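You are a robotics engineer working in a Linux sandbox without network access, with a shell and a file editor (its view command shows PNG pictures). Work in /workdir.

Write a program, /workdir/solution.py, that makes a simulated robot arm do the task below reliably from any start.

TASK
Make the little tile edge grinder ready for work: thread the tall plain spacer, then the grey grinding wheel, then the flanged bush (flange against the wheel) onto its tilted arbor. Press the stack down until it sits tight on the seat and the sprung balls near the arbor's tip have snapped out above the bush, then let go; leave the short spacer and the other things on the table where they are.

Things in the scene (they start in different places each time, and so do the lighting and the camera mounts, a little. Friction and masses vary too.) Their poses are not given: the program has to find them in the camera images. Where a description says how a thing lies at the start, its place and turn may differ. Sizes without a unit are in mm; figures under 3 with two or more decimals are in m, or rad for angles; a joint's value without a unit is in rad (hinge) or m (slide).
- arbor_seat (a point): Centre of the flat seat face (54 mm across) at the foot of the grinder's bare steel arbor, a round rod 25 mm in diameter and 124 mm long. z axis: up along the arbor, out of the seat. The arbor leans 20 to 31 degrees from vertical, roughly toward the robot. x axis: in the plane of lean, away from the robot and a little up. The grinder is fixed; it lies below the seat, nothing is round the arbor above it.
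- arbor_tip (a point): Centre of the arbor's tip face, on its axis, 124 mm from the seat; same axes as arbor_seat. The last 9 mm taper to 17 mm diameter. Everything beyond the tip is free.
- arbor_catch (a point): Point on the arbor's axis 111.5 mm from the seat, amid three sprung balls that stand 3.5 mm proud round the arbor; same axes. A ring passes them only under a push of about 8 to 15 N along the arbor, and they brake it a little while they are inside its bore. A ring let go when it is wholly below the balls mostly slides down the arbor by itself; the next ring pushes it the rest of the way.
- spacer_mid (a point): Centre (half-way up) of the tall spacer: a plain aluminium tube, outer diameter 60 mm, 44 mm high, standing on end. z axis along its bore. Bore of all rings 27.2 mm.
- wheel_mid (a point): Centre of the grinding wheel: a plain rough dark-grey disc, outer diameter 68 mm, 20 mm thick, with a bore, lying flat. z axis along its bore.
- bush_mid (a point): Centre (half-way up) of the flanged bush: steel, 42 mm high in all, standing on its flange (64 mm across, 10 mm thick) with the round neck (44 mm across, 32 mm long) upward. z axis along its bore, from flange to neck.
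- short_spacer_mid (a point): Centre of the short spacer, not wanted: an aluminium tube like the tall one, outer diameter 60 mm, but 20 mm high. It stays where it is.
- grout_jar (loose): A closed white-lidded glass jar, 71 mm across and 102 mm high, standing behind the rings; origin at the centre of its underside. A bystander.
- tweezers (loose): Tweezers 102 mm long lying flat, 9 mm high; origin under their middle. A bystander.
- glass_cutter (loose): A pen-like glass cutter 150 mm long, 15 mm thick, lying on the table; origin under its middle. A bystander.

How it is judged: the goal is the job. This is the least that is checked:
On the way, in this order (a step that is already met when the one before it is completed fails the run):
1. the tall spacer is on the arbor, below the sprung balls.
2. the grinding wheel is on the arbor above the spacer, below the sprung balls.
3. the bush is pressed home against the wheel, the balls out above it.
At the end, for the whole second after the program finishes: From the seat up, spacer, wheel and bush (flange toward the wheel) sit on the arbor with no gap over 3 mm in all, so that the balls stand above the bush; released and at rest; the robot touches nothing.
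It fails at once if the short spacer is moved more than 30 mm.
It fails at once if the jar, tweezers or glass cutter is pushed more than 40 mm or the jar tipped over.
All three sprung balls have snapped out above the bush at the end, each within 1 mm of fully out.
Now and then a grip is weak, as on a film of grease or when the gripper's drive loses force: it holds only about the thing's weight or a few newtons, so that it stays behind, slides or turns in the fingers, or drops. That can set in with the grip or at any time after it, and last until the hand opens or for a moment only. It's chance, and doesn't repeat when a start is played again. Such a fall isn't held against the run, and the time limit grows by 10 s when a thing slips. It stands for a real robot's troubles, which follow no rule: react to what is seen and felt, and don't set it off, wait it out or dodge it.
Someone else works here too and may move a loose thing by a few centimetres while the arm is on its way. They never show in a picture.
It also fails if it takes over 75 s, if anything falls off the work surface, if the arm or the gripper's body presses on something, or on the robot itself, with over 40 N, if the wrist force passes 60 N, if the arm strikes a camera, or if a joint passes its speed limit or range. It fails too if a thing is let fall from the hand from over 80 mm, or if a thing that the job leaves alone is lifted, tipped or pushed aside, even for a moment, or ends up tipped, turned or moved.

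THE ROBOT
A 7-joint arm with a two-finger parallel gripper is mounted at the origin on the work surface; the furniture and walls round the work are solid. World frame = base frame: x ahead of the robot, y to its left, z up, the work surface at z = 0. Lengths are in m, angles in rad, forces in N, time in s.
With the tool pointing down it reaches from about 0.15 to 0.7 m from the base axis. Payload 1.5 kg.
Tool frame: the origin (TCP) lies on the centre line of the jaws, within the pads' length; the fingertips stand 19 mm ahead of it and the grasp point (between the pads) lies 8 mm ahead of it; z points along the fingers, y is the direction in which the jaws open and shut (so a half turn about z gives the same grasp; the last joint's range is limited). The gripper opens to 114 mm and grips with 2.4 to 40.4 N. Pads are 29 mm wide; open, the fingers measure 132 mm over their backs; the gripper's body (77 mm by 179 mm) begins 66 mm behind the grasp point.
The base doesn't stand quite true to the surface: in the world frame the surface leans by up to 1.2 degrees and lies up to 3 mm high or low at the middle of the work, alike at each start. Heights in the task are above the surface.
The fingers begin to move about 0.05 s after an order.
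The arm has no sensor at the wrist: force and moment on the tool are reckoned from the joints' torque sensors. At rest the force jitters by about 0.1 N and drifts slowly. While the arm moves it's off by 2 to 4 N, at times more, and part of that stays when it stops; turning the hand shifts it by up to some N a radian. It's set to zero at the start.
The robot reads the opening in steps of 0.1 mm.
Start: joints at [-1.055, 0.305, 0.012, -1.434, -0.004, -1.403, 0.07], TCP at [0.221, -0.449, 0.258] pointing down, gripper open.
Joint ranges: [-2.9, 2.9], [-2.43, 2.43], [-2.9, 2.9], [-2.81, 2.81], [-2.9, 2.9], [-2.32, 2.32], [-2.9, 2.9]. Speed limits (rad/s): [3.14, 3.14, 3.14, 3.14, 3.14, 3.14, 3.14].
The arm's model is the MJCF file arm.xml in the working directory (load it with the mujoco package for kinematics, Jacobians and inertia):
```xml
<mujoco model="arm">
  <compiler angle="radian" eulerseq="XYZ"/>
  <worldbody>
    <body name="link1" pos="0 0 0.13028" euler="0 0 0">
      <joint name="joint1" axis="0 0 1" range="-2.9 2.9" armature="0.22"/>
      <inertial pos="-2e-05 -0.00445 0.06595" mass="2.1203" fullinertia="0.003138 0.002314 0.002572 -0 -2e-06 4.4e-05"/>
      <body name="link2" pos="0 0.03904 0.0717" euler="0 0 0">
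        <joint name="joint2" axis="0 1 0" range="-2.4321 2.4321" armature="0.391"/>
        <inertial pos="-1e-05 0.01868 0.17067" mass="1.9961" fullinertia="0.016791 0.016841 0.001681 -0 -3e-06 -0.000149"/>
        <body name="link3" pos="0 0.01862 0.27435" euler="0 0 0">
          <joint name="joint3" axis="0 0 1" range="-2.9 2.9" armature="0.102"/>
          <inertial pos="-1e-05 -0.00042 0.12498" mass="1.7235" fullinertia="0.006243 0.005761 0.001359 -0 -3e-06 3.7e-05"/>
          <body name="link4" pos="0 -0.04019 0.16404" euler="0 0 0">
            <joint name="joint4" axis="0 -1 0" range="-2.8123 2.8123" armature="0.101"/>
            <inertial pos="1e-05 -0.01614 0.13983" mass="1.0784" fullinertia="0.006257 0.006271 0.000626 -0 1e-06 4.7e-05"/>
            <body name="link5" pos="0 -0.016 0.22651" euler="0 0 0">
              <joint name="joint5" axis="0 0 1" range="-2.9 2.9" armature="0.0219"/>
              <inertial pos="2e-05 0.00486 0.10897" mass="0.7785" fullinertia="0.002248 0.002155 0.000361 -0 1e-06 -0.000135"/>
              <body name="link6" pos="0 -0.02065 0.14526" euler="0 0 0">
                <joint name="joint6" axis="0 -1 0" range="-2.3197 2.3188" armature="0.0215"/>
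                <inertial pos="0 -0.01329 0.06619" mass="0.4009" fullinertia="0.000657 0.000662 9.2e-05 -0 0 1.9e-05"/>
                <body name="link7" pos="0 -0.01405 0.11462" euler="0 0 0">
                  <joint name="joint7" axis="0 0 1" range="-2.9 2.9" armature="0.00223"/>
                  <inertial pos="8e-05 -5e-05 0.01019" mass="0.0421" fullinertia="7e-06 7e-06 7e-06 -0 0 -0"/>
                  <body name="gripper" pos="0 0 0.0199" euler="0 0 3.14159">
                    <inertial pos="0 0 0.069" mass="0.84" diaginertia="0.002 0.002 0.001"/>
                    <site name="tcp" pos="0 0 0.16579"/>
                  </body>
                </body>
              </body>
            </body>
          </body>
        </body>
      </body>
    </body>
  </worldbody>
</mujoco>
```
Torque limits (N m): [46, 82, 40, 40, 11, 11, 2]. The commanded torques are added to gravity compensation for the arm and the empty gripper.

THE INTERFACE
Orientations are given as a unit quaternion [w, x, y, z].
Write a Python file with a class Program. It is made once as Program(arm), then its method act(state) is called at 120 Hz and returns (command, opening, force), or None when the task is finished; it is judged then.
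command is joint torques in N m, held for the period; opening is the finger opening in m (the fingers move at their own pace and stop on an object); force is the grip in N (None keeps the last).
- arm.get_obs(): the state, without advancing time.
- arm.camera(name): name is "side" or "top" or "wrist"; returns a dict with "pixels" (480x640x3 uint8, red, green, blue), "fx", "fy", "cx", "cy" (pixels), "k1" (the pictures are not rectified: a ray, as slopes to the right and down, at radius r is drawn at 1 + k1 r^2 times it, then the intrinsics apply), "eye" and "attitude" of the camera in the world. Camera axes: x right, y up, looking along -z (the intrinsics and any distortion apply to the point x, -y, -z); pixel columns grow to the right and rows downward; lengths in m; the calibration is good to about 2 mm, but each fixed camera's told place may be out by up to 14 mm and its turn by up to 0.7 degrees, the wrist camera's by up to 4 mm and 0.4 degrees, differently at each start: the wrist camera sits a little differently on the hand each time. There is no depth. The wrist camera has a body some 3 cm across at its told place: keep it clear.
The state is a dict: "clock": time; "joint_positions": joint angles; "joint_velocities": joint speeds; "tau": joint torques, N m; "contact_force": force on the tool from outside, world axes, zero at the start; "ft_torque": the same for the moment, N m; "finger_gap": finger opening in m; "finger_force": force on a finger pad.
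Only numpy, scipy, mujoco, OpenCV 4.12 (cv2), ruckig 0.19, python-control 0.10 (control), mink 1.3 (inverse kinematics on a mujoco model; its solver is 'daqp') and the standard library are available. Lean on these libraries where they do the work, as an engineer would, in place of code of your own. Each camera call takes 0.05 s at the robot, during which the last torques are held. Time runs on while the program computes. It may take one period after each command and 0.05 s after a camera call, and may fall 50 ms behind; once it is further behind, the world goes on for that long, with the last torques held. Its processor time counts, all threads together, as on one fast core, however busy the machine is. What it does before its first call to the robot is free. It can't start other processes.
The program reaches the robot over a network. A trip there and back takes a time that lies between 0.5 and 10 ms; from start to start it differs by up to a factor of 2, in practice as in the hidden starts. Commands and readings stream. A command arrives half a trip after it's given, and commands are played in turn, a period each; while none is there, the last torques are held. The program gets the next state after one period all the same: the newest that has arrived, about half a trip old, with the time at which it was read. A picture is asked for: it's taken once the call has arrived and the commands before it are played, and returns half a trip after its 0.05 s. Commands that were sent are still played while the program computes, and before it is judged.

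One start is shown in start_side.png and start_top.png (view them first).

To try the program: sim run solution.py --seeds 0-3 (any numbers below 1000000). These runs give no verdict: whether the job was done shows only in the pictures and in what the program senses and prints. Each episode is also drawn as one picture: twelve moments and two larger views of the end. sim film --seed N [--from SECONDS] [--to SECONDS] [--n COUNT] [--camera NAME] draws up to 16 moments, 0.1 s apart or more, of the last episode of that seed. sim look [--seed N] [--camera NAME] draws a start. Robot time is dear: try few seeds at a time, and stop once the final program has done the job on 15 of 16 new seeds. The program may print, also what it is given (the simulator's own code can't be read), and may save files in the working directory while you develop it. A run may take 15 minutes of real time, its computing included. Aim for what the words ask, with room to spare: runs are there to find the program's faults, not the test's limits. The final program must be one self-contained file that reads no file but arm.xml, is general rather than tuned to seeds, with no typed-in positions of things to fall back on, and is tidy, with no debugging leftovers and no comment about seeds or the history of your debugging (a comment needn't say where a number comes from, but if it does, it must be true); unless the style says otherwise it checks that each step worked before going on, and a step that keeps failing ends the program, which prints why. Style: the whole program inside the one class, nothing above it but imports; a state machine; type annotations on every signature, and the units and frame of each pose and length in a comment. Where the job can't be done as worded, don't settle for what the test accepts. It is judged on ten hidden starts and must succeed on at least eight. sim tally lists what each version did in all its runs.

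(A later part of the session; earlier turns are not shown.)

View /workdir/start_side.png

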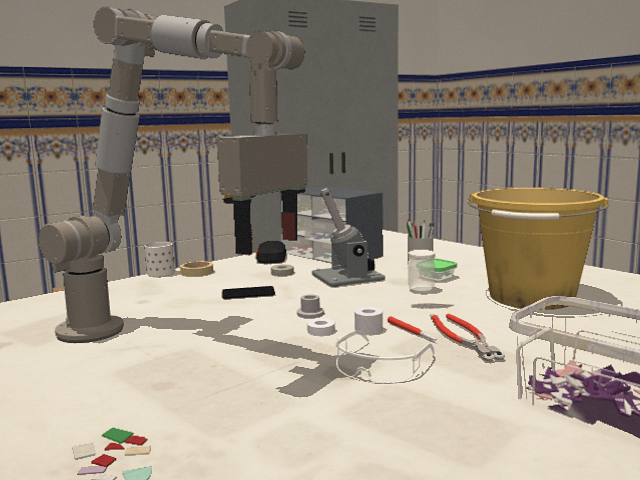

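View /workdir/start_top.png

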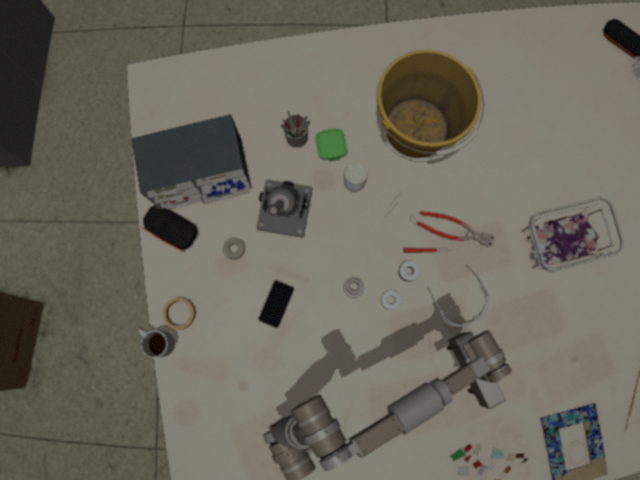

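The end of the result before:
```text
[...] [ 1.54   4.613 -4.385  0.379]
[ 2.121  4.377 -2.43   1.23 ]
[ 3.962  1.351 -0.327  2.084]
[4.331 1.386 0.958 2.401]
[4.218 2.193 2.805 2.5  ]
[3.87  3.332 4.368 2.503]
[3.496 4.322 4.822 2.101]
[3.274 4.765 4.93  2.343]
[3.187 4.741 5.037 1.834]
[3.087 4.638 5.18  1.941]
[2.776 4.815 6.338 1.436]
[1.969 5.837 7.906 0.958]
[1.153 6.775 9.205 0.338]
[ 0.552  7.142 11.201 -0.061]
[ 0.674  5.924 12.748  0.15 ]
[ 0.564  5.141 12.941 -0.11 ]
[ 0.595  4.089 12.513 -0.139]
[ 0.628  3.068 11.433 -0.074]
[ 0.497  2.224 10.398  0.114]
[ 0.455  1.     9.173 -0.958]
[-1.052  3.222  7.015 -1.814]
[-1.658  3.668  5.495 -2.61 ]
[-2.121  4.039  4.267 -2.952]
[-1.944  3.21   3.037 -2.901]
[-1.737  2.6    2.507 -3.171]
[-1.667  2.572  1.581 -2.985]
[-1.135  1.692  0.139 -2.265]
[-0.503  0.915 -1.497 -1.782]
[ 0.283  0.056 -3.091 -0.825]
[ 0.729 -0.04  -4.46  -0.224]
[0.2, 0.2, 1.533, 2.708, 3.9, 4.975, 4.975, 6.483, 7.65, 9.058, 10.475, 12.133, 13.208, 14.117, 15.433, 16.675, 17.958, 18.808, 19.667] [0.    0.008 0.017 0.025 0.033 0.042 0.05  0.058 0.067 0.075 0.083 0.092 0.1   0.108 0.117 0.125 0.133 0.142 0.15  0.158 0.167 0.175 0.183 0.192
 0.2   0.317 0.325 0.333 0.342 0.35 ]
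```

```bash
cd /workdir; sed -i 's/s.J=m.dof_armature.copy();/s.J=m.dof_armature*1.4;/; s/s.u+=(s.Q.pop(0)-s.u)\*.3/s.u+=(s.Q.pop(0)-s.u)*.5/; s/s.c=s.k\*0.003/s.c=s.k*0.004/; s/np.where(z!=0,1,.08)/np.where(z!=0,1,.1)/' dev/plant.py
python - <<'E'
s=open('dev/tune.py').read()
s=s.replace("            I=np.clip(I+K*","            de=np.clip(de*(1-DT/P['T'])+((v+vp)/2-vl)*DT,-.003,.003);vp=v;e0=e;e=e-de*np.array(P['al'])\n            I=np.clip(I+K*")
s=s.replace("E.append(J@e*1e3)","E.append(J@(QR[i]-q)*1e3)")
i=s.index("    b=dict(K");j=s.index("    R=Pool")
s=s[:i]+"""    b=dict(K=[600,1400,400,500,50,50,8],Dm=[22,36,9,10,1.2,1.2,.08],Dl=[12,20,4,6,.3,.3,0],ki=3,db=1e-4,ff=.8,ke=3,v0=.006,T=.5,al=[1,0,1,0,0,0,0])
    A=[1,0,1,0,1,1,0]
    Ps=[dict(old=1),b,dict(b,al=A),dict(b,al=A,T=1.5),dict(b,al=A,Dl=[0]*7),dict(b,al=A,ke=0),dict(b,al=A,ki=1),dict(b,al=A,ki=0,ke=6,T=1)]
"""+s[j:]
s=s.replace("((.003,1.2),(.012,.8))","((.001,1.15),(.005,.85))")
open('dev/tune.py','w').write(s)
E
python dev/tune.py 2>&1 | grep '^\['
```

View /tmp/m2.png

```text
[1.98 2.3  1.44] [0.3  0.19 0.17 0.08 0.04 0.02 0.  ]
[265622.29 326671.72 259939.13] [8.26e+88 1.10e+91 8.97e+89 5.04e+90 2.33e+89 1.21e+90 1.81e+87]
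[0.69 1.5  0.49] [0.15 0.15 0.05 0.08 0.02 0.02 0.  ]
[0.68 1.4  0.22] [0.16 0.15 0.06 0.09 0.02 0.02 0.  ]
[0.73 1.53 0.51] [0.15 0.15 0.06 0.08 0.02 0.01 0.  ]
[0.62 1.55 0.22] [0.17 0.15 0.06 0.08 0.02 0.01 0.  ]
[0.75 1.53 0.5 ] [0.14 0.15 0.05 0.08 0.02 0.01 0.  ]
[0.64 1.48 0.23] [0.16 0.15 0.05 0.08 0.02 0.01 0.  ]
[0.79 1.61 0.53] [0.09 0.13 0.04 0.07 0.02 0.01 0.  ]
[0.7  1.64 0.35] [0.11 0.13 0.05 0.07 0.02 0.01 0.  ]
[0.76 1.62 0.52] [0.16 0.15 0.05 0.08 0.02 0.01 0.  ]
[0.64 1.66 0.23] [0.17 0.15 0.06 0.08 0.02 0.01 0.  ]
[0.78 1.43 0.63] [0.15 0.14 0.06 0.07 0.02 0.01 0.  ]
[0.58 1.47 0.22] [0.17 0.15 0.06 0.08 0.02 0.01 0.  ]
[0.82 1.44 0.67] [0.14 0.13 0.06 0.06 0.03 0.01 0.  ]
[0.59 1.45 0.2 ] [0.16 0.14 0.07 0.07 0.02 0.01 0.  ]
```

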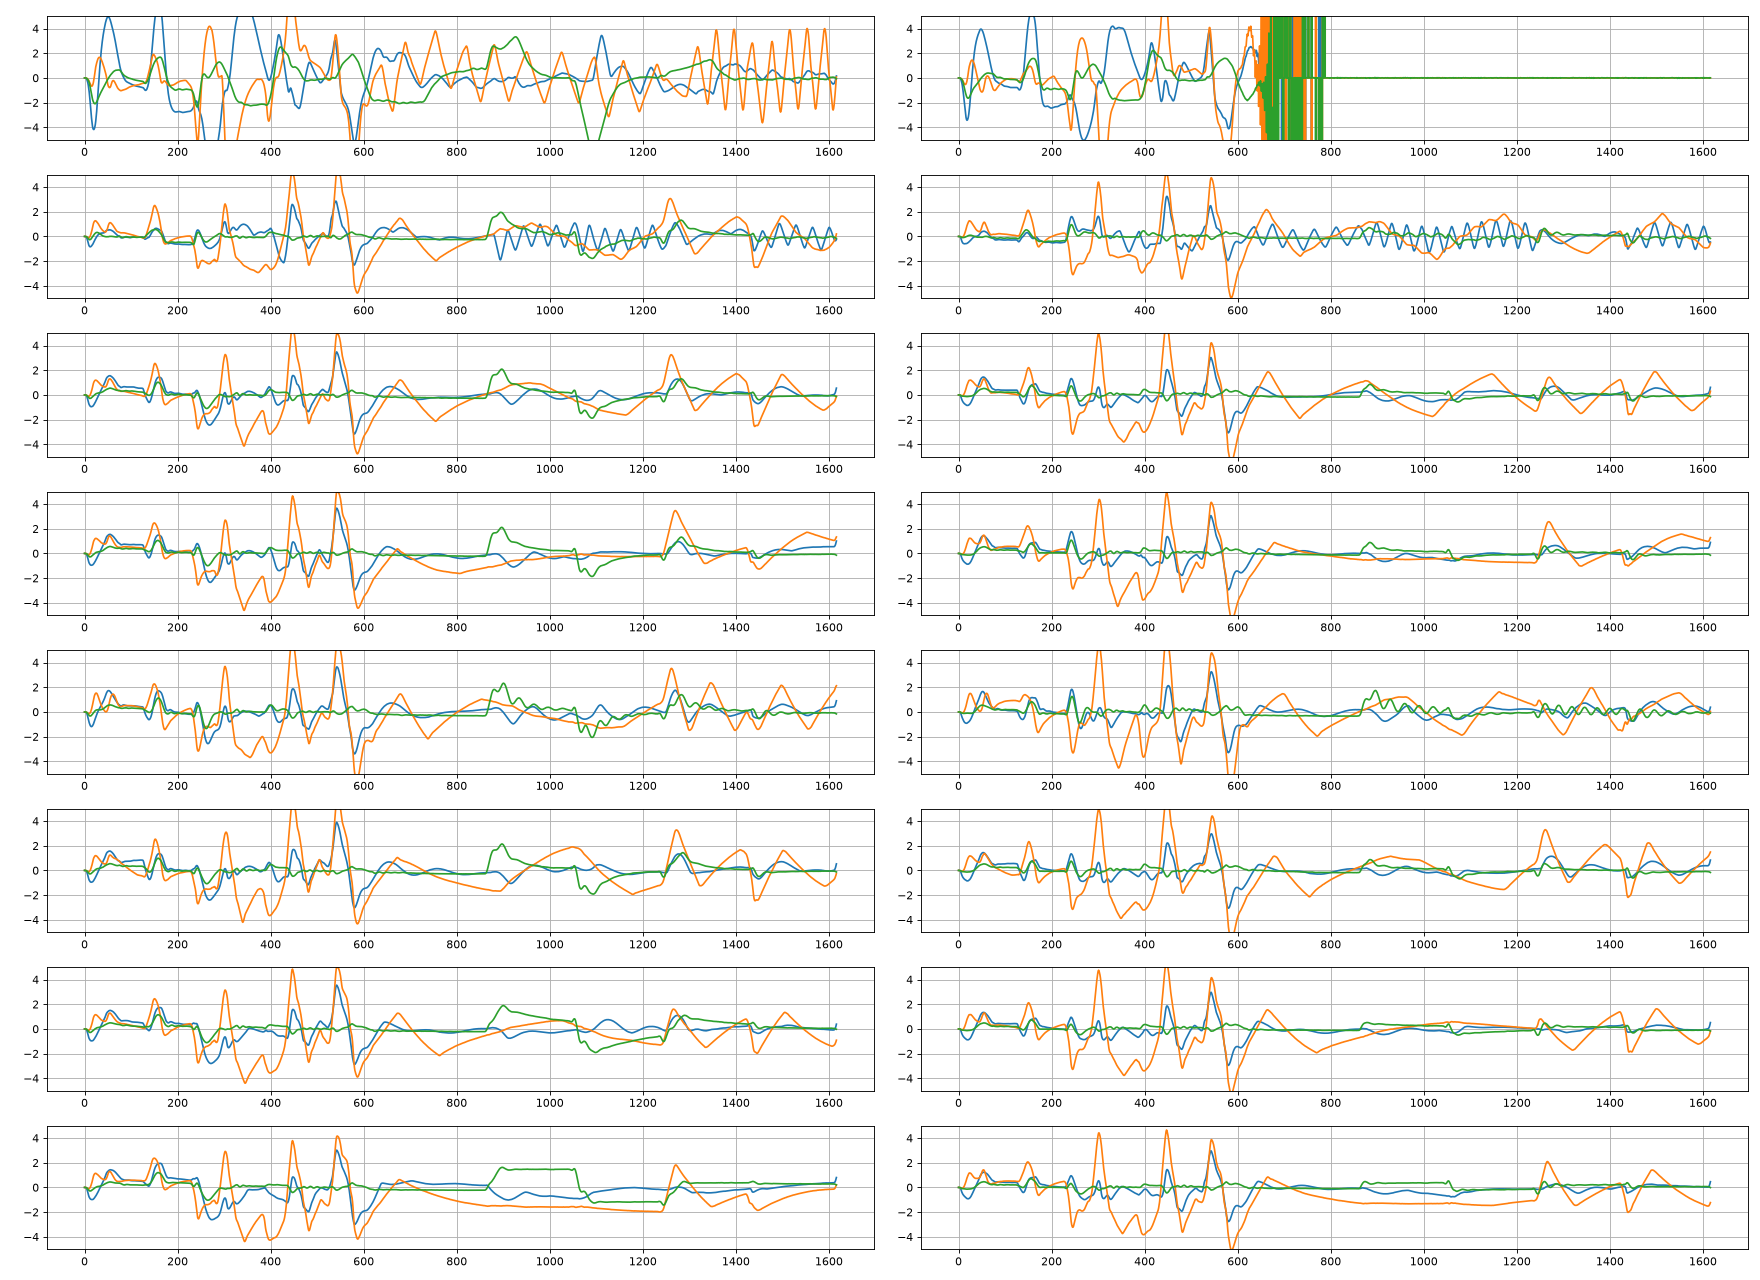

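```bash
cd /workdir; rm -f MUJOCO_LOG.TXT; cat > dev/vis.py <<'E'
from __future__ import annotations
from dataclasses import dataclass, replace
import cv2, numpy as np
from numpy.typing import NDArray
from scipy.optimize import least_squares
from scipy.ndimage import maximum_filter
from scipy.spatial.transform import Rotation

class Program:
    BORE=0.0136
    # (low, high, radius, rim, wall)
    SHAPES={
     'spacer':((0,.044,.030,1,1),),'wheel':((0,.020,.034,1,1),),'short':((0,.020,.030,1,1),),
     'bush':((0,.010,.032,1,1),(.010,.042,.022,1,1)),
     'arbor':((0,0,.027,1,0),(0,.104,.0125,0,1),(.104,.118,.015,0,0),(.118,.124,.0085,1,0)),
     'jar':((0,.102,.0355,1,0),)}
    RINGS=('spacer','wheel','bush','short')
    @dataclass
    class Body:
        kind:str; foot:NDArray; axis:NDArray
    @dataclass
    class View:
        image:NDArray; edges:NDArray; clear:NDArray; lens:NDArray; eye:NDArray; turn:NDArray; on_hand:bool
    def __init__(self): self.mount=np.zeros(6)
    def make_view(self,shot,tcp=None,R=None,gap=None):
        image=cv2.GaussianBlur(shot['pixels'].astype(np.float32),(0,0),0.7)
        image*=160/np.median(image[:360:8,::8])
        turn=Rotation.from_quat(shot['attitude'],scalar_first=True).as_matrix()*[1,-1,-1]
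        lens=np.array([shot[k] for k in ('fx','fy','cx','cy','k1')])
        clear=np.zeros(image.shape[:2],np.uint8);clear[3:-3,3:-3]=1
        view=self.View(image,self.edge_field(image),clear,lens,np.array(shot['eye']),turn,tcp is not None)
        if tcp is not None:
            for side in (-1,1):
                pts=np.array([[x,side*(gap/2+y),z] for x in(-.018,.018) for y,z in((-.003,.022),(.012,.022),(-.003,-.058),(.02,-.058))])
                cv2.fillConvexPoly(clear,cv2.convexHull(self.project(view,tcp+pts@R.T).astype(np.int32)),0)
            clear[372:]=0
        return view
    @staticmethod
    def edge_field(image):
        gx,gy=(cv2.Sobel(image,cv2.CV_32F,*d,scale=1/8) for d in((1,0),(0,1)))
        mean=np.full((1,3),1/3,np.float32)
        xx,yy,xy=(cv2.transform(a*b,mean) for a,b in((gx,gx),(gy,gy),(gx,gy)))
        norm=xx+yy+2.0**2
        return cv2.merge([(xx-yy)/norm,2*xy/norm])
    def pose(self,view,mount=None):
        if not view.on_hand: return view.eye,view.turn
        mount=self.mount if mount is None else mount
        return view.eye+view.turn@mount[:3],view.turn@cv2.Rodrigues(mount[3:])[0]
    def project(self,view,points,mount=None):
        eye,turn=self.pose(view,mount)
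        ray=(points-eye)@turn
        slope=ray[...,:2]/np.maximum(ray[...,2:],1e-3)
        r2=np.minimum(slope[...,:1]**2+slope[...,1:]**2,1.8)
        return slope*(1+view.lens[4]*r2)*view.lens[:2]+view.lens[2:4]
    @staticmethod
    def sample(image,px): return cv2.remap(image,px.astype(np.float32),None,cv2.INTER_LINEAR)
    @staticmethod
    def unit(v): return v/np.maximum(np.linalg.norm(v,axis=-1,keepdims=True),1e-12)
    def outline(self,view,kind,foot,axis,n=32):
        foot,axis=np.broadcast_arrays(np.atleast_2d(foot),np.atleast_2d(axis))
        to=self.pose(view)[0]-foot
        eh=(to*axis).sum(1,keepdims=True);front=to-eh*axis;er=np.linalg.norm(front,axis=1,keepdims=True)+1e-9
        front=front/er;frame=np.stack([front,np.cross(axis,front),axis],1)
        circle=np.linspace(0,2*np.pi,n,endpoint=False)+0*er
        parts=[]
        for low,high,r,rim,wall in self.SHAPES[kind]:
            if rim: parts.append((circle,r,high,0,1))
            if wall:
                limb=np.arccos(np.minimum(r/er,1));k=int(n*(high-low)/.16)
                parts.append((limb*np.linspace(-.8,.8,n//3),r,low,0,(er-r)*(high-low)>.003*eh))
                parts+=[(sd*limb,r,np.linspace(low,high,k+2)[1:-1],1,er>r+.03) for sd in(-1,1)]
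        if kind in self.RINGS: parts.append((circle,self.BORE,high,0,1))
        ang,rad,h,straight,seen=np.concatenate([np.broadcast_arrays(*p) for p in parts],axis=2)
        c,s=np.cos(ang),np.sin(ang);x,y=rad*c,rad*s;seen=seen>0
        near=(y*y-x*(er-x))/((er-x)**2+y*y)
        for low,high,r,_,_ in self.SHAPES[kind][1:]:
            t=np.clip(near,np.maximum(low-h,0)/(eh-h),(high-h)/(eh-h))
            seen&=(h>=high)|(np.hypot(x+t*(er-x),y-t*y)>r-1e-4)
        pts=foot[:,None]+np.stack([x,y,h],-1)@frame
        tan=np.stack([-s*(1-straight),c*(1-straight),straight],-1)@frame
        px=self.project(view,pts);along=self.unit(self.project(view,pts+1e-4*tan)-px)
        return pts,px,along[...,::-1]*[1,-1],seen&(self.sample(view.clear,px)>0)
    def score(self,views,kind,foot,axis,n=24):
        total=count=0
        for v in views:
            _,px,nm,seen=self.outline(v,kind,foot,axis,n)
            e=self.sample(v.edges,px)
            total=total+((e[...,0]*(nm[...,0]**2-nm[...,1]**2)+e[...,1]*2*nm[...,0]*nm[...,1])*seen).sum(1);count=count+seen.sum(1)
        return total/np.maximum(count,n)
    def grid(self,centre,normal,hx,hy,step=.002):
        v=self.unit(np.cross(normal,[1,0,0]));u=np.cross(v,normal)
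        return centre+np.arange(-hx,hx,step)[:,None,None]*u+np.arange(-hy,hy,step)[None,:,None]*v
    def circles(self,views,grid,radii):
        step=np.linalg.norm(grid[0,1]-grid[0,0]);n=int(max(radii)/step)+2
        y,x=np.mgrid[-n:n+1,-n:n+1];rho=np.hypot(x,y);a=2*np.arctan2(y,x)
        field=0;count=0
        for v in views:
            px=self.project(v,grid);ok=cv2.erode(self.sample(v.clear,px),None).astype(np.float32)
            field=field+self.edge_field(self.sample(v.image,px))*ok[...,None];count=count+ok
        field=cv2.split(field/np.maximum(count,1)[...,None]);out=[]
        for r in radii:
            w=np.exp(-(rho-r/step)**2/.8);w/=w.sum()
            out.append(cv2.filter2D(field[0],-1,w*np.cos(a))+cv2.filter2D(field[1],-1,w*np.sin(a)))
        return np.array(out)
    @staticmethod
    def peaks(score,grid,count,size=9):
        at=(score==maximum_filter(score,size))&(score>.08)
        return grid[at][np.argsort(-score[at])[:count]]
    def measure(self,view,body,reach):
        pts,px,nm,seen=(a[0] for a in self.outline(view,body.kind,body.foot,body.axis))
        steps=np.arange(-reach-1,reach+1.1,.5)
        prof=self.sample(view.image,px[:,None]+steps[:,None]*nm[:,None])
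        g=np.linalg.norm(prof[:,2:]-prof[:,:-2],axis=2)
        a,b,c=g[:,:-2],g[:,1:-1],g[:,2:];steps=steps[2:-2]
        merit=(b>=a)*(b>c)*(b>3)*b/(b+10)*np.exp(-(steps/reach)**2)
        k=merit.argmax(1);i=np.arange(len(k));a,b,c=a[i,k],b[i,k],c[i,k]
        off=steps[k]+.25*(a-c)/np.minimum(a-2*b+c,-1e-6);seen&=merit[i,k]>0
        return (pts-body.foot)[seen],(px+off[:,None]*nm)[seen],(nm*(b/(b+5))[:,None])[seen]
    def fit(self,views,bodies,reaches=(4,2.5,1.5),calibrate=False,shift=.01,lean=None):
        for reach in reaches:
            data=[]
            for v in views:
                m=[self.measure(v,b,reach) for b in bodies]
                data.append((v,np.repeat(np.arange(len(m)),[len(x[0]) for x in m]),*(np.concatenate(x) for x in zip(*m))))
            n=6*len(bodies)
            spread=np.concatenate([[shift]*3+[.1 if b.kind=='arbor' else .004]*3 for b in bodies]+([[.002]*3+[.004]*3] if calibrate else []))
            def res(z):
                x=z*spread;mv=x[:n].reshape(-1,6);mount=x[n:] if calibrate else self.mount;out=[z*.3]
                feet=np.array([b.foot for b in bodies])+mv[:,:3]
                for v,idx,arm,px,nm in data: out.append(((self.project(v,feet[idx]+arm+np.cross(mv[idx,3:],arm),mount)-px)*nm).sum(1))
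                return np.concatenate(out)
            z0=np.zeros(len(spread))
            if calibrate: z0[n:]=self.mount/spread[n:]
            r=least_squares(res,z0,loss='cauchy',f_scale=reach/4,max_nfev=4);x=r.x*spread;self.rms=np.median(abs(r.fun))
            if calibrate:self.mount=x[n:]
            bodies=[self.Body(b.kind,b.foot+m[:3],self.unit(b.axis+np.cross(m[3:],b.axis))) for b,m in zip(bodies,x[:n].reshape(-1,6))]
        return bodies
E
cat > dev/v1.py <<'E'
import sys,pickle,time,cv2,numpy as np,mujoco
sys.path.insert(0,'dev');from vis import Program
cv2.setNumThreads(1)
np.set_printoptions(precision=4,suppress=True,linewidth=150)
l,p=pickle.load(open('data/p1_s1.pkl','rb'));P=Program()
m=mujoco.MjModel.from_xml_path('arm.xml');d=mujoco.MjData(m);W=[]
t=time.time()
for c in p:
    if c['name']=='wrist':
        d.qpos[:]=c['q'];mujoco.mj_forward(m,d);W.append(P.make_view(c,d.site_xpos[0].copy(),d.site_xmat[0].reshape(3,3).copy(),c['gap']))
print((time.time()-t)/16);UP=np.array([0,0,1.]);S=W[:3];rings=[]
for k in P.RINGS:
    t=time.time();_,h,r,_,_=P.SHAPES[k][-1]
    g=P.grid(np.array([.45,0,h]),UP,.26,.5);s=P.circles(S,g,[r,P.BORE]).min(0);c=P.peaks(s,g,5)-h*UP;print(k,time.time()-t);o=[]
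    for f in c:
        t=time.time();b=P.fit(S,[P.Body(k,f,UP)])[0];o.append((P.score(S,k,b.foot,b.axis)[0],b));print('  ',f,P.score(S,k,f,UP),b.foot,b.axis,o[-1][0],time.time()-t)
    rings.append(max(o,key=lambda x:x[0]-10*abs(x[1].foot[2]))[1])
t=time.time();a=.25;ax=lambda l,a:np.stack([-np.sin(l)*np.cos(a),-np.sin(l)*np.sin(a),np.cos(l)+0*a],-1)
S=[W[1],W[2],W[9]]
g=np.array([P.grid(np.array([.58,.14,z]),ax(.44,a),.09,.09) for z in np.arange(.06,.2,.004)]);s=np.array([P.circles(S,x,[.027])[0] for x in g]);c=P.peaks(s,g,6,5);print(time.time()-t)
L,A=np.meshgrid(np.arange(.3,.6,.015),a+np.arange(-.6,.6,.035));AX=ax(L.ravel(),A.ravel());o=[]
for f in c:
    t=time.time();sc=P.score(S,'arbor',f,AX,16);b=P.fit(S,[P.Body('arbor',f,AX[sc.argmax()])])[0];o.append((P.score(S,'arbor',b.foot,b.axis)[0],b));print(f,sc.max(),b.foot,b.axis,o[-1][0],time.time()-t)
B=[max(o,key=lambda x:x[0])[1]]+rings
for idx in ([0,1,2,3,4,5,6,7,8,9,10,11,12,13],[0,1,2,5,6,9],[0,1,2,9,7],[0,1,2,8,10]):
    P.mount[:]=0;t=time.time();C=P.fit([W[i] for i in idx],B,(6,4,2.5,1.5),True);print(idx,P.mount,P.rms,time.time()-t)
    for b in C:print('  ',b)
    if len(idx)>10: keep=(P.mount.copy(),C)
P.mount,C=keep;T=[]
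for v in W[:12]:
    im=cv2.resize(v.image[:,:,::-1].clip(0,255).astype(np.uint8),None,fx=2,fy=2)
    for b in C:
        _,px,_,s=P.outline(v,b.kind,b.foot,b.axis)
        for x in px[s]:cv2.circle(im,tuple(np.round(x*2+.5).astype(int)),1,(0,0,255),-1)
    T.append(im);print([round(P.score([v],b.kind,b.foot,b.axis)[0].item(),2) for b in C],(P.fit([v],C[:1])[0].foot-C[0].foot)*1e3)
cv2.imwrite('/tmp/m.png',np.vstack([np.hstack([T[i][:800,300:1280] for i in j]) for j in((4,6),(7,10))]))
E
OMP_NUM_THREADS=1 OPENBLAS_NUM_THREADS=1 python dev/v1.py
```

View /tmp/m.png

```text
0.013987258076667786
spacer 0.07558679580688477
   [ 0.64  -0.126  0.   ] [0.7804] [ 0.637  -0.1255  0.0037] [0.0001 0.0035 1.    ] 0.8554748213875589 0.029806137084960938
   [0.494 0.3   0.   ] [0.3773] [ 0.4931  0.3001 -0.0019] [-0.003  -0.0177  0.9998] 0.41124516047877413 0.026135683059692383
   [ 0.464 -0.098  0.   ] [0.4218] [ 0.4656 -0.0999 -0.0008] [-0.0112  0.0579  0.9983] 0.4244413119553893 0.030318737030029297
   [ 0.454 -0.244  0.   ] [0.301] [ 0.455  -0.2438 -0.0025] [-0.0037 -0.0727  0.9973] 0.35759560977456445 0.030217647552490234
   [ 0.616 -0.454  0.   ] [0.1929] [ 0.616  -0.4522  0.0017] [-0.0037  0.0044  1.    ] 0.1840830772795422 0.02672266960144043
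wheel 0.06213808059692383
   [ 0.47 -0.11  0.  ] [0.8193] [ 0.4692 -0.1088  0.0023] [ 0.0187 -0.0271  0.9995] 0.8258762564836375 0.028371095657348633
   [ 0.456 -0.264  0.   ] [0.431] [ 0.4583 -0.2658  0.0006] [0.0007 0.0022 1.    ] 0.489400008253964 0.029094219207763672
   [0.498 0.314 0.   ] [0.4545] [0.4974 0.3132 0.0023] [0.0137 0.0402 0.9991] 0.46098583507420376 0.026918888092041016
   [0.486 0.3   0.   ] [0.2246] [0.4855 0.2999 0.0012] [-0.0069 -0.0037  1.    ] 0.22592746423415017 0.023792505264282227
   [ 0.626 -0.476  0.   ] [0.2263] [ 0.6197 -0.46    0.0177] [-0.0196  0.0025  0.9998] 0.22890430562412586 0.0307004451751709
bush 0.06573724746704102
   [0.494 0.308 0.   ] [0.8172] [0.4931 0.3075 0.002 ] [ 0.0007 -0.0039  1.    ] 0.8350070177941024 0.030256032943725586
   [0.664 0.276 0.   ] [0.2635] [0.6539 0.264  0.0188] [-0.0086 -0.0085  0.9999] 0.25598334707277537 0.02667856216430664
   [0.268 0.418 0.   ] [0.1846] [ 0.2669  0.4239 -0.0084] [-0.0386 -0.0057  0.9992] 0.1515702832067361 0.02780461311340332
   [ 0.636 -0.124  0.   ] [0.3404] [ 0.6351 -0.121  -0.0004] [-0.0192 -0.0013  0.9998] 0.36391055054787685 0.028661012649536133
   [0.252 0.41  0.   ] [0.1962] [0.2545 0.4075 0.0016] [-0.0125  0.0055  0.9999] 0.19041843109999995 0.029630184173583984
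short 0.05991816520690918
   [ 0.458 -0.266  0.   ] [0.7213] [ 0.4581 -0.2648  0.0013] [ 0.0055 -0.0271  0.9996] 0.7217529558171205 0.027154922485351562
   [ 0.47 -0.11  0.  ] [0.5629] [ 0.4698 -0.1099  0.0026] [-0.0217  0.0284  0.9994] 0.5967222139544216 0.026238441467285156
   [0.496 0.316 0.   ] [0.4606] [0.4959 0.312  0.0073] [-0.0171 -0.0247  0.9995] 0.5207524864493187 0.024239301681518555
   [ 0.454 -0.25   0.   ] [0.3362] [ 0.4537 -0.2502 -0.0006] [-0.011   0.0025  0.9999] 0.3328244432897528 0.025243282318115234
   [ 0.65  -0.128  0.   ] [0.2835] [ 0.6513 -0.1293 -0.0013] [-0.0469 -0.0045  0.9989] 0.28068455987529073 0.026353120803833008
0.13817524909973145
[0.5964 0.1332 0.1467] 0.7329512974031082 [0.5971 0.1338 0.1443] [-0.4032 -0.1055  0.909 ] 0.7992923423613312 0.055249691009521484
[0.6146 0.1422 0.136 ] 0.23992654317164658 [0.6157 0.1418 0.1363] [-0.4685 -0.197   0.8612] 0.23655508553713495 0.05284476280212402
[0.5745 0.1164 0.1868] 0.2240130871294078 [0.5755 0.1158 0.1828] [-0.2787  0.0655  0.9581] 0.27498783908534064 0.05190277099609375
[0.5818 0.1359 0.1764] 0.28751547521875903 [0.5807 0.135  0.1764] [-0.4036 -0.1176  0.9074] 0.31776150329358627 0.0516200065612793
[0.5709 0.1345 0.1752] 0.2628300877614528 [0.5717 0.1358 0.1718] [-0.234  -0.1809  0.9553] 0.2683968557573987 0.04992365837097168
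[0.6237 0.1417 0.1241] 0.28907513371816335 [0.6225 0.1399 0.1268] [-0.4849 -0.1392  0.8634] 0.3131627195164423 0.05076456069946289
[0, 1, 2, 3, 4, 5, 6, 7, 8, 9, 10, 11, 12, 13] [ 0.0028 -0.0022  0.0009  0.0026  0.0009  0.0022] 0.29116591154488974 0.7802696228027344
   Program.Body(kind='arbor', foot=array([0.6013, 0.1318, 0.142 ]), axis=array([-0.4005, -0.107 ,  0.91  ]))
   Program.Body(kind='spacer', foot=array([ 0.6415, -0.1295, -0.0004]), axis=array([-0.0017, -0.0086,  1.    ]))
   Program.Body(kind='wheel', foot=array([ 0.4731, -0.113 , -0.0023]), axis=array([-0.0127, -0.0274,  0.9995]))
   Program.Body(kind='bush', foot=array([ 0.4977,  0.3062, -0.0021]), axis=array([-0.005 , -0.0054,  1.    ]))
   Program.Body(kind='short', foot=array([ 0.4613, -0.2698, -0.0027]), axis=array([-0.0016, -0.0202,  0.9998]))
[0, 1, 2, 5, 6, 9] [ 0.0029 -0.0027  0.0009  0.0025  0.001   0.0025] 0.2628299983334852 0.36964964866638184
   Program.Body(kind='arbor', foot=array([0.6018, 0.1318, 0.1416]), axis=array([-0.3991, -0.1077,  0.9106]))
   Program.Body(kind='spacer', foot=array([ 0.6418, -0.1299, -0.0007]), axis=array([ 0.0001, -0.0064,  1.    ]))
   Program.Body(kind='wheel', foot=array([ 0.4732, -0.1134, -0.003 ]), axis=array([ 0.012 , -0.0288,  0.9995]))
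   Program.Body(kind='bush', foot=array([ 0.4983,  0.3063, -0.0023]), axis=array([-0.0067, -0.0076,  0.9999]))
   Program.Body(kind='short', foot=array([ 0.4616, -0.2705, -0.0032]), axis=array([ 0.0086, -0.018 ,  0.9998]))
[0, 1, 2, 9, 7] [ 0.0021 -0.0017  0.0018  0.0045  0.0014  0.0013] 0.2742442900657951 0.31630873680114746
   Program.Body(kind='arbor', foot=array([0.6013, 0.1322, 0.1415]), axis=array([-0.4032, -0.1056,  0.909 ]))
   Program.Body(kind='spacer', foot=array([ 0.642 , -0.1289, -0.0011]), axis=array([-0.0039, -0.0079,  1.    ]))
   Program.Body(kind='wheel', foot=array([ 0.4731, -0.1127, -0.0037]), axis=array([ 0.0203, -0.0306,  0.9993]))
   Program.Body(kind='bush', foot=array([ 0.4978,  0.3076, -0.0039]), axis=array([-0.0033, -0.0094,  1.    ]))
   Program.Body(kind='short', foot=array([ 0.4619, -0.2698, -0.0042]), axis=array([ 0.0042, -0.0202,  0.9998]))
[0, 1, 2, 8, 10] [ 0.0028 -0.0016  0.0016  0.0072  0.0007  0.0017] 0.257547930571449 0.32660651206970215
   Program.Body(kind='arbor', foot=array([0.6022, 0.1322, 0.142 ]), axis=array([-0.4042, -0.109 ,  0.9082]))
   Program.Body(kind='spacer', foot=array([ 0.6438, -0.1298, -0.0017]), axis=array([-0.0084, -0.0041,  1.    ]))
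   Program.Body(kind='wheel', foot=array([ 0.4745, -0.1135, -0.005 ]), axis=array([ 0.0234, -0.0192,  0.9995]))
   Program.Body(kind='bush', foot=array([ 0.4996,  0.3078, -0.005 ]), axis=array([-0.005 ,  0.0013,  1.    ]))
   Program.Body(kind='short', foot=array([ 0.4633, -0.2712, -0.0061]), axis=array([ 0.0033, -0.021 ,  0.9998]))
[0.0, 0.89, 0.84, 0.0, 0.7] [0. 0. 0.]
[0.77, 0.86, 0.78, 0.87, 0.72] [ 2.5104  2.6991 -5.1375]
[0.87, 0.89, 0.86, 0.77, 0.8] [ 2.8361 -0.6107 -4.6603]
[0.49, 0.0, 0.85, 0.77, 0.0] [ 3.0352 -1.0331 -2.7597]
[0.73, 0.89, 0.84, 0.78, 0.78] [ 0.0297 -0.2262 -2.8713]
[0.87, 0.89, 0.84, 0.68, 0.12] [ 1.0505 -3.1128 -5.3003]
[0.74, 0.72, 0.83, 0.11, 0.0] [-0.0935  0.9161 -1.3983]
[0.84, 0.0, 0.8, 0.44, 0.0] [-0.242   4.3933 -5.9435]
[0.88, 0.87, 0.0, 0.3, 0.0] [ 1.1476  0.15   -5.834 ]
[0.86, 0.89, 0.82, 0.81, 0.82] [ 1.6212  0.1479 -2.0502]
[0.85, 0.89, 0.88, 0.82, 0.47] [ 3.1705  0.5448 -3.9676]
[0.0, 0.78, 0.77, 0.0, 0.79] [0. 0. 0.]
```

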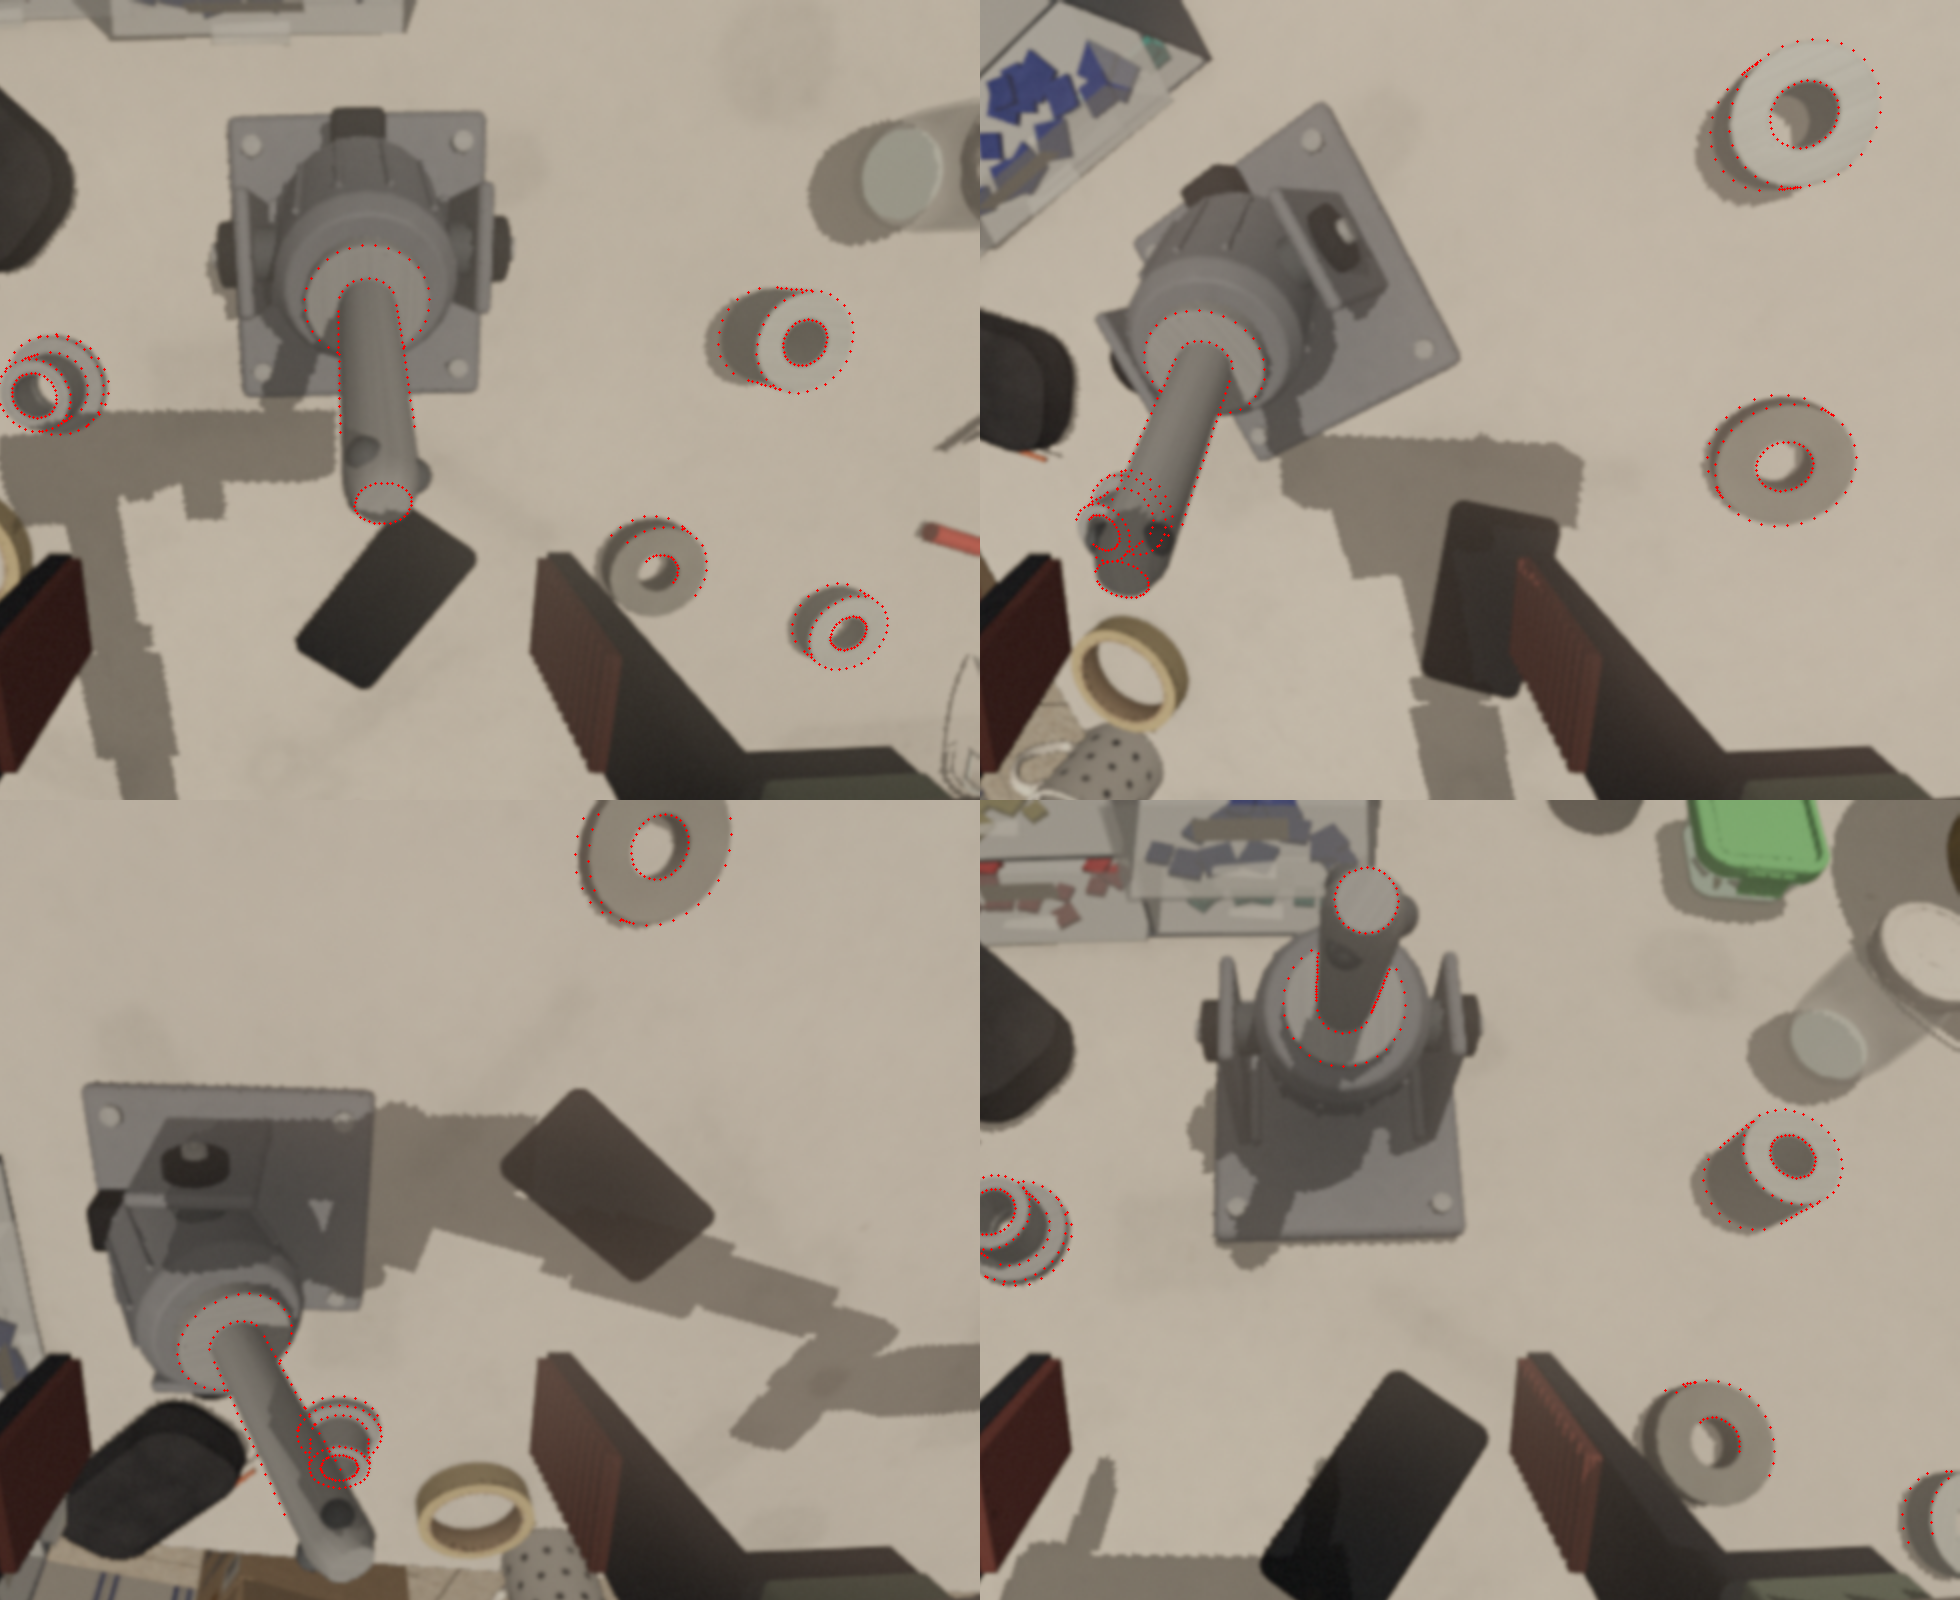

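```bash
cd /workdir; python - <<'E'
s=open('dev/vis.py').read()
s=s.replace("self.mount=np.zeros(6)","self.mount=np.zeros(10)").replace("cv2.Rodrigues(mount[3:])","cv2.Rodrigues(mount[3:6])")
s=s.replace("        return slope*(1+view.lens[4]*r2)*view.lens[:2]+view.lens[2:4]","        mount=self.mount if mount is None else mount\n        return slope*(1+mount[6]+(view.lens[4]+mount[7])*r2)*view.lens[:2]+view.lens[2:4]+mount[8:]")
s=s.replace("[[.002]*3+[.004]*3]","[[.002]*3+[.004]*3+self.extra]")
s=s.replace("out.append(((self.project(v,feet[idx]+arm+np.cross(mv[idx,3:],arm),mount)-px)*nm).sum(1))","e=((self.project(v,feet[idx]+arm+np.cross(mv[idx,3:],arm),mount)-px)*nm).sum(1);out.append(e/(1+(e/(reach/4))**2)**.3)").replace("loss='cauchy',f_scale=reach/4,max_nfev=4","max_nfev=5")
open('dev/vis.py','w').write(s)
s=open('dev/v1.py').read()
s=s[:s.index("for idx in")]+'''
print('====')
for P.extra in ([1e-9]*4,[.01,1e-9,1e-9,1e-9],[.01,.01,1e-9,1e-9],[.01,.01,2,2]):
    P.mount[:]=0;C=P.fit(W[:14],B,(6,4,2.5,1.5,1.5,1.5),True);print(P.mount,P.rms)
    for b in C:print('  ',b)
for b in C:
    R=[]
    for v in W[:14]:
        arm,px,nm=P.measure(v,b,1.5);h=arm@b.axis;rad=arm-h[:,None]*b.axis;r=np.linalg.norm(rad,axis=1)
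        p0=P.project(v,b.foot+arm);g=((P.project(v,b.foot+arm+1e-3*rad/r[:,None])-p0)*nm).sum(1)
        R.append(np.c_[h,r,((px-p0)*nm).sum(1)/g])
    R=np.vstack(R);K=np.round(R[:,:2],4)
    print(b.kind,[(k.tolist(),round(np.median(R[(K==k).all(1),2]).item(),2)) for k in np.unique(K,axis=0) if (K==k).all(1).sum()>40], np.median(R[:,2]))
for v in W[:14]:
    A=[];y=[]
    for b in C:
        arm,px,nm=P.measure(v,b,1.5);A.append(nm);y.append(((px-P.project(v,b.foot+arm))*nm).sum(1))
    print(np.linalg.lstsq(np.vstack(A),np.concatenate(y))[0])
'''
open('dev/v2.py','w').write(s)
E
OMP_NUM_THREADS=1 OPENBLAS_NUM_THREADS=1 python dev/v2.py | sed -n '/====/,$p'
```

```text
====
[ 0.0028 -0.0022  0.0009  0.0026  0.0009  0.0021  0.     -0.      0.      0.    ] 0.25326452804236
   Program.Body(kind='arbor', foot=array([0.6013, 0.1318, 0.142 ]), axis=array([-0.4006, -0.1071,  0.91  ]))
   Program.Body(kind='spacer', foot=array([ 0.6415, -0.1296, -0.0004]), axis=array([-0.0015, -0.0083,  1.    ]))
   Program.Body(kind='wheel', foot=array([ 0.4731, -0.113 , -0.0023]), axis=array([-0.012 , -0.0269,  0.9996]))
   Program.Body(kind='bush', foot=array([ 0.4977,  0.3062, -0.0021]), axis=array([-0.0049, -0.0048,  1.    ]))
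   Program.Body(kind='short', foot=array([ 0.4614, -0.2699, -0.0027]), axis=array([-0.0032, -0.0191,  0.9998]))
[ 0.0028 -0.0022  0.0011  0.0026  0.0009  0.0021 -0.0006 -0.      0.      0.    ] 0.25305611022901
   Program.Body(kind='arbor', foot=array([0.6013, 0.1318, 0.142 ]), axis=array([-0.4006, -0.1071,  0.91  ]))
   Program.Body(kind='spacer', foot=array([ 0.6416, -0.1295, -0.0003]), axis=array([-0.0022, -0.0084,  1.    ]))
   Program.Body(kind='wheel', foot=array([ 0.4732, -0.113 , -0.0022]), axis=array([-0.0121, -0.0272,  0.9996]))
   Program.Body(kind='bush', foot=array([ 0.4977,  0.3062, -0.0021]), axis=array([-0.005 , -0.0056,  1.    ]))
   Program.Body(kind='short', foot=array([ 0.4614, -0.2698, -0.0026]), axis=array([-0.0029, -0.0191,  0.9998]))
[ 0.0028 -0.0022  0.0011  0.0026  0.0009  0.0021 -0.0005 -0.      0.      0.    ] 0.2534849454584722
   Program.Body(kind='arbor', foot=array([0.6013, 0.1318, 0.142 ]), axis=array([-0.4006, -0.107 ,  0.91  ]))
   Program.Body(kind='spacer', foot=array([ 0.6415, -0.1295, -0.0004]), axis=array([-0.0022, -0.0085,  1.    ]))
   Program.Body(kind='wheel', foot=array([ 0.4731, -0.113 , -0.0022]), axis=array([-0.0119, -0.0271,  0.9996]))
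   Program.Body(kind='bush', foot=array([ 0.4977,  0.3062, -0.0021]), axis=array([-0.0048, -0.0057,  1.    ]))
   Program.Body(kind='short', foot=array([ 0.4614, -0.2699, -0.0026]), axis=array([-0.0036, -0.0192,  0.9998]))
[ 0.0026 -0.0021  0.0007  0.0008  0.0003  0.0022  0.     -0.0002 -0.3547  0.7559] 0.25365185020169057
   Program.Body(kind='arbor', foot=array([0.6014, 0.1318, 0.1421]), axis=array([-0.4011, -0.1069,  0.9098]))
   Program.Body(kind='spacer', foot=array([ 0.6415, -0.1296, -0.0004]), axis=array([-0.0024, -0.0083,  1.    ]))
   Program.Body(kind='wheel', foot=array([ 0.4732, -0.113 , -0.0021]), axis=array([-0.0122, -0.0268,  0.9996]))
   Program.Body(kind='bush', foot=array([ 0.4978,  0.3063, -0.002 ]), axis=array([-0.0049, -0.0065,  1.    ]))
   Program.Body(kind='short', foot=array([ 0.4614, -0.2698, -0.0024]), axis=array([-0.0023, -0.0203,  0.9998]))
arbor [([-0.0, 0.0125], -0.37), ([0.0, 0.027], -0.52), ([0.124, 0.0085], -0.04)] -0.23174753878473087
spacer [([0.0, 0.03], -1.18), ([0.044, 0.0136], 0.02), ([0.044, 0.03], -0.35)] -0.16518037031532273
wheel [([-0.0, 0.034], -1.16), ([0.02, 0.0136], 0.29), ([0.02, 0.034], -0.5)] -0.03168822957109699
bush [([0.0, 0.032], -0.81), ([0.01, 0.022], -1.23), ([0.01, 0.032], -0.4), ([0.042, 0.0136], -0.08), ([0.042, 0.022], -0.64)] -0.3302951058477821
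short [([0.0, 0.03], -0.94), ([0.02, 0.0136], 0.01), ([0.02, 0.03], -0.11)] -0.06224249555708256
[-0.0504 -0.1697]
[-0.1249  0.0001]
[ 0.0891 -0.0709]
[ 0.1542 -0.022 ]
[-0.0189  0.0496]
[0.013  0.0597]
[ 0.0818 -0.0317]
[0.2064 0.0676]
[0.007  0.1793]
[ 0.0217 -0.0579]
[-0.0029 -0.1226]
[ 0.0749 -0.1627]
[-0.1551  0.0393]
[0.0907 0.5325]
```

```bash
cd /workdir; cat > dev/v3.py <<'E'
import sys,pickle,cv2,numpy as np
sys.path.insert(0,'dev');from vis import Program
np.set_printoptions(precision=2,suppress=True,linewidth=150)
l,p=pickle.load(open('data/p1_s1.pkl','rb'));P=Program();UP=np.array([0,0,1.])
for f in ['start_top.png']+[f'pics/look_{i}.png' for i in [1,2,3]+list(range(6,18))]:
    v=P.make_view(dict(p[0],pixels=cv2.imread(f)[:,:,::-1].copy()))
    g=P.grid(np.array([.55,0,.05]),UP,.4,.65,.005);im=P.sample(v.image,P.project(v,g)).mean(2);r=im/np.median(im)
    dark=(r<.85).astype(np.float32);y,x=np.mgrid[-26:27,-26:27]*.005;rho=np.hypot(x,y);a=rho<.065;b=(rho>.1)&(rho<.13)
    s=cv2.filter2D(dark,-1,a/a.sum()-b/b.sum());c=P.peaks(s,g,3,21)
    print(f,[(x[:2],round(s[(g==x).all(2)][0].item(),2)) for x in c])
E
python dev/v3.py
```

```text
start_top.png [(array([0.65, 0.05]), 0.97), (array([0.38, 0.08]), 0.65), (array([0.37, 0.08]), 0.65)]
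pics/look_1.png [(array([0.6 , 0.15]), 0.98), (array([ 0.15, -0.31]), 0.93), (array([0.39, 0.08]), 0.66)]
pics/look_2.png [(array([ 0.69, -0.04]), 0.92), (array([0.38, 0.06]), 0.67), (array([0.59, 0.37]), 0.56)]
pics/look_3.png [(array([0.68, 0.03]), 0.98), (array([ 0.15, -0.26]), 0.72), (array([0.38, 0.06]), 0.65)]
pics/look_6.png [(array([ 0.65, -0.02]), 0.99), (array([0.35, 0.08]), 0.66), (array([ 0.16, -0.44]), 0.61)]
pics/look_7.png [(array([0.6 , 0.02]), 0.94), (array([0.37, 0.07]), 0.66), (array([0.37, 0.07]), 0.66)]
pics/look_8.png [(array([0.7 , 0.03]), 0.96), (array([0.39, 0.08]), 0.66), (array([ 0.95, -0.48]), 0.55)]
pics/look_9.png [(array([0.65, 0.05]), 0.98), (array([0.65, 0.05]), 0.98), (array([ 0.15, -0.19]), 0.72)]
pics/look_10.png [(array([0.62, 0.03]), 0.92), (array([0.36, 0.07]), 0.66), (array([0.37, 0.07]), 0.66)]
pics/look_11.png [(array([ 0.59, -0.07]), 0.97), (array([0.38, 0.06]), 0.65), (array([ 0.85, -0.11]), 0.59)]
pics/look_12.png [(array([0.62, 0.08]), 1.0), (array([0.38, 0.08]), 0.65), (array([0.38, 0.09]), 0.65)]
pics/look_13.png [(array([ 0.51, -0.05]), 0.8), (array([ 0.82, -0.12]), 0.72), (array([0.57, 0.37]), 0.65)]
pics/look_14.png [(array([0.62, 0.01]), 0.94), (array([0.38, 0.08]), 0.65), (array([ 0.95, -0.49]), 0.58)]
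pics/look_15.png [(array([0.7 , 0.04]), 0.9), (array([0.71, 0.04]), 0.9), (array([ 0.15, -0.02]), 0.67)]
pics/look_16.png [(array([0.61, 0.01]), 0.94), (array([0.61, 0.  ]), 0.94), (array([ 0.95, -0.48]), 0.61)]
pics/look_17.png [(array([ 0.65, -0.01]), 0.91), (array([0.37, 0.06]), 0.64), (array([0.37, 0.06]), 0.64)]
```

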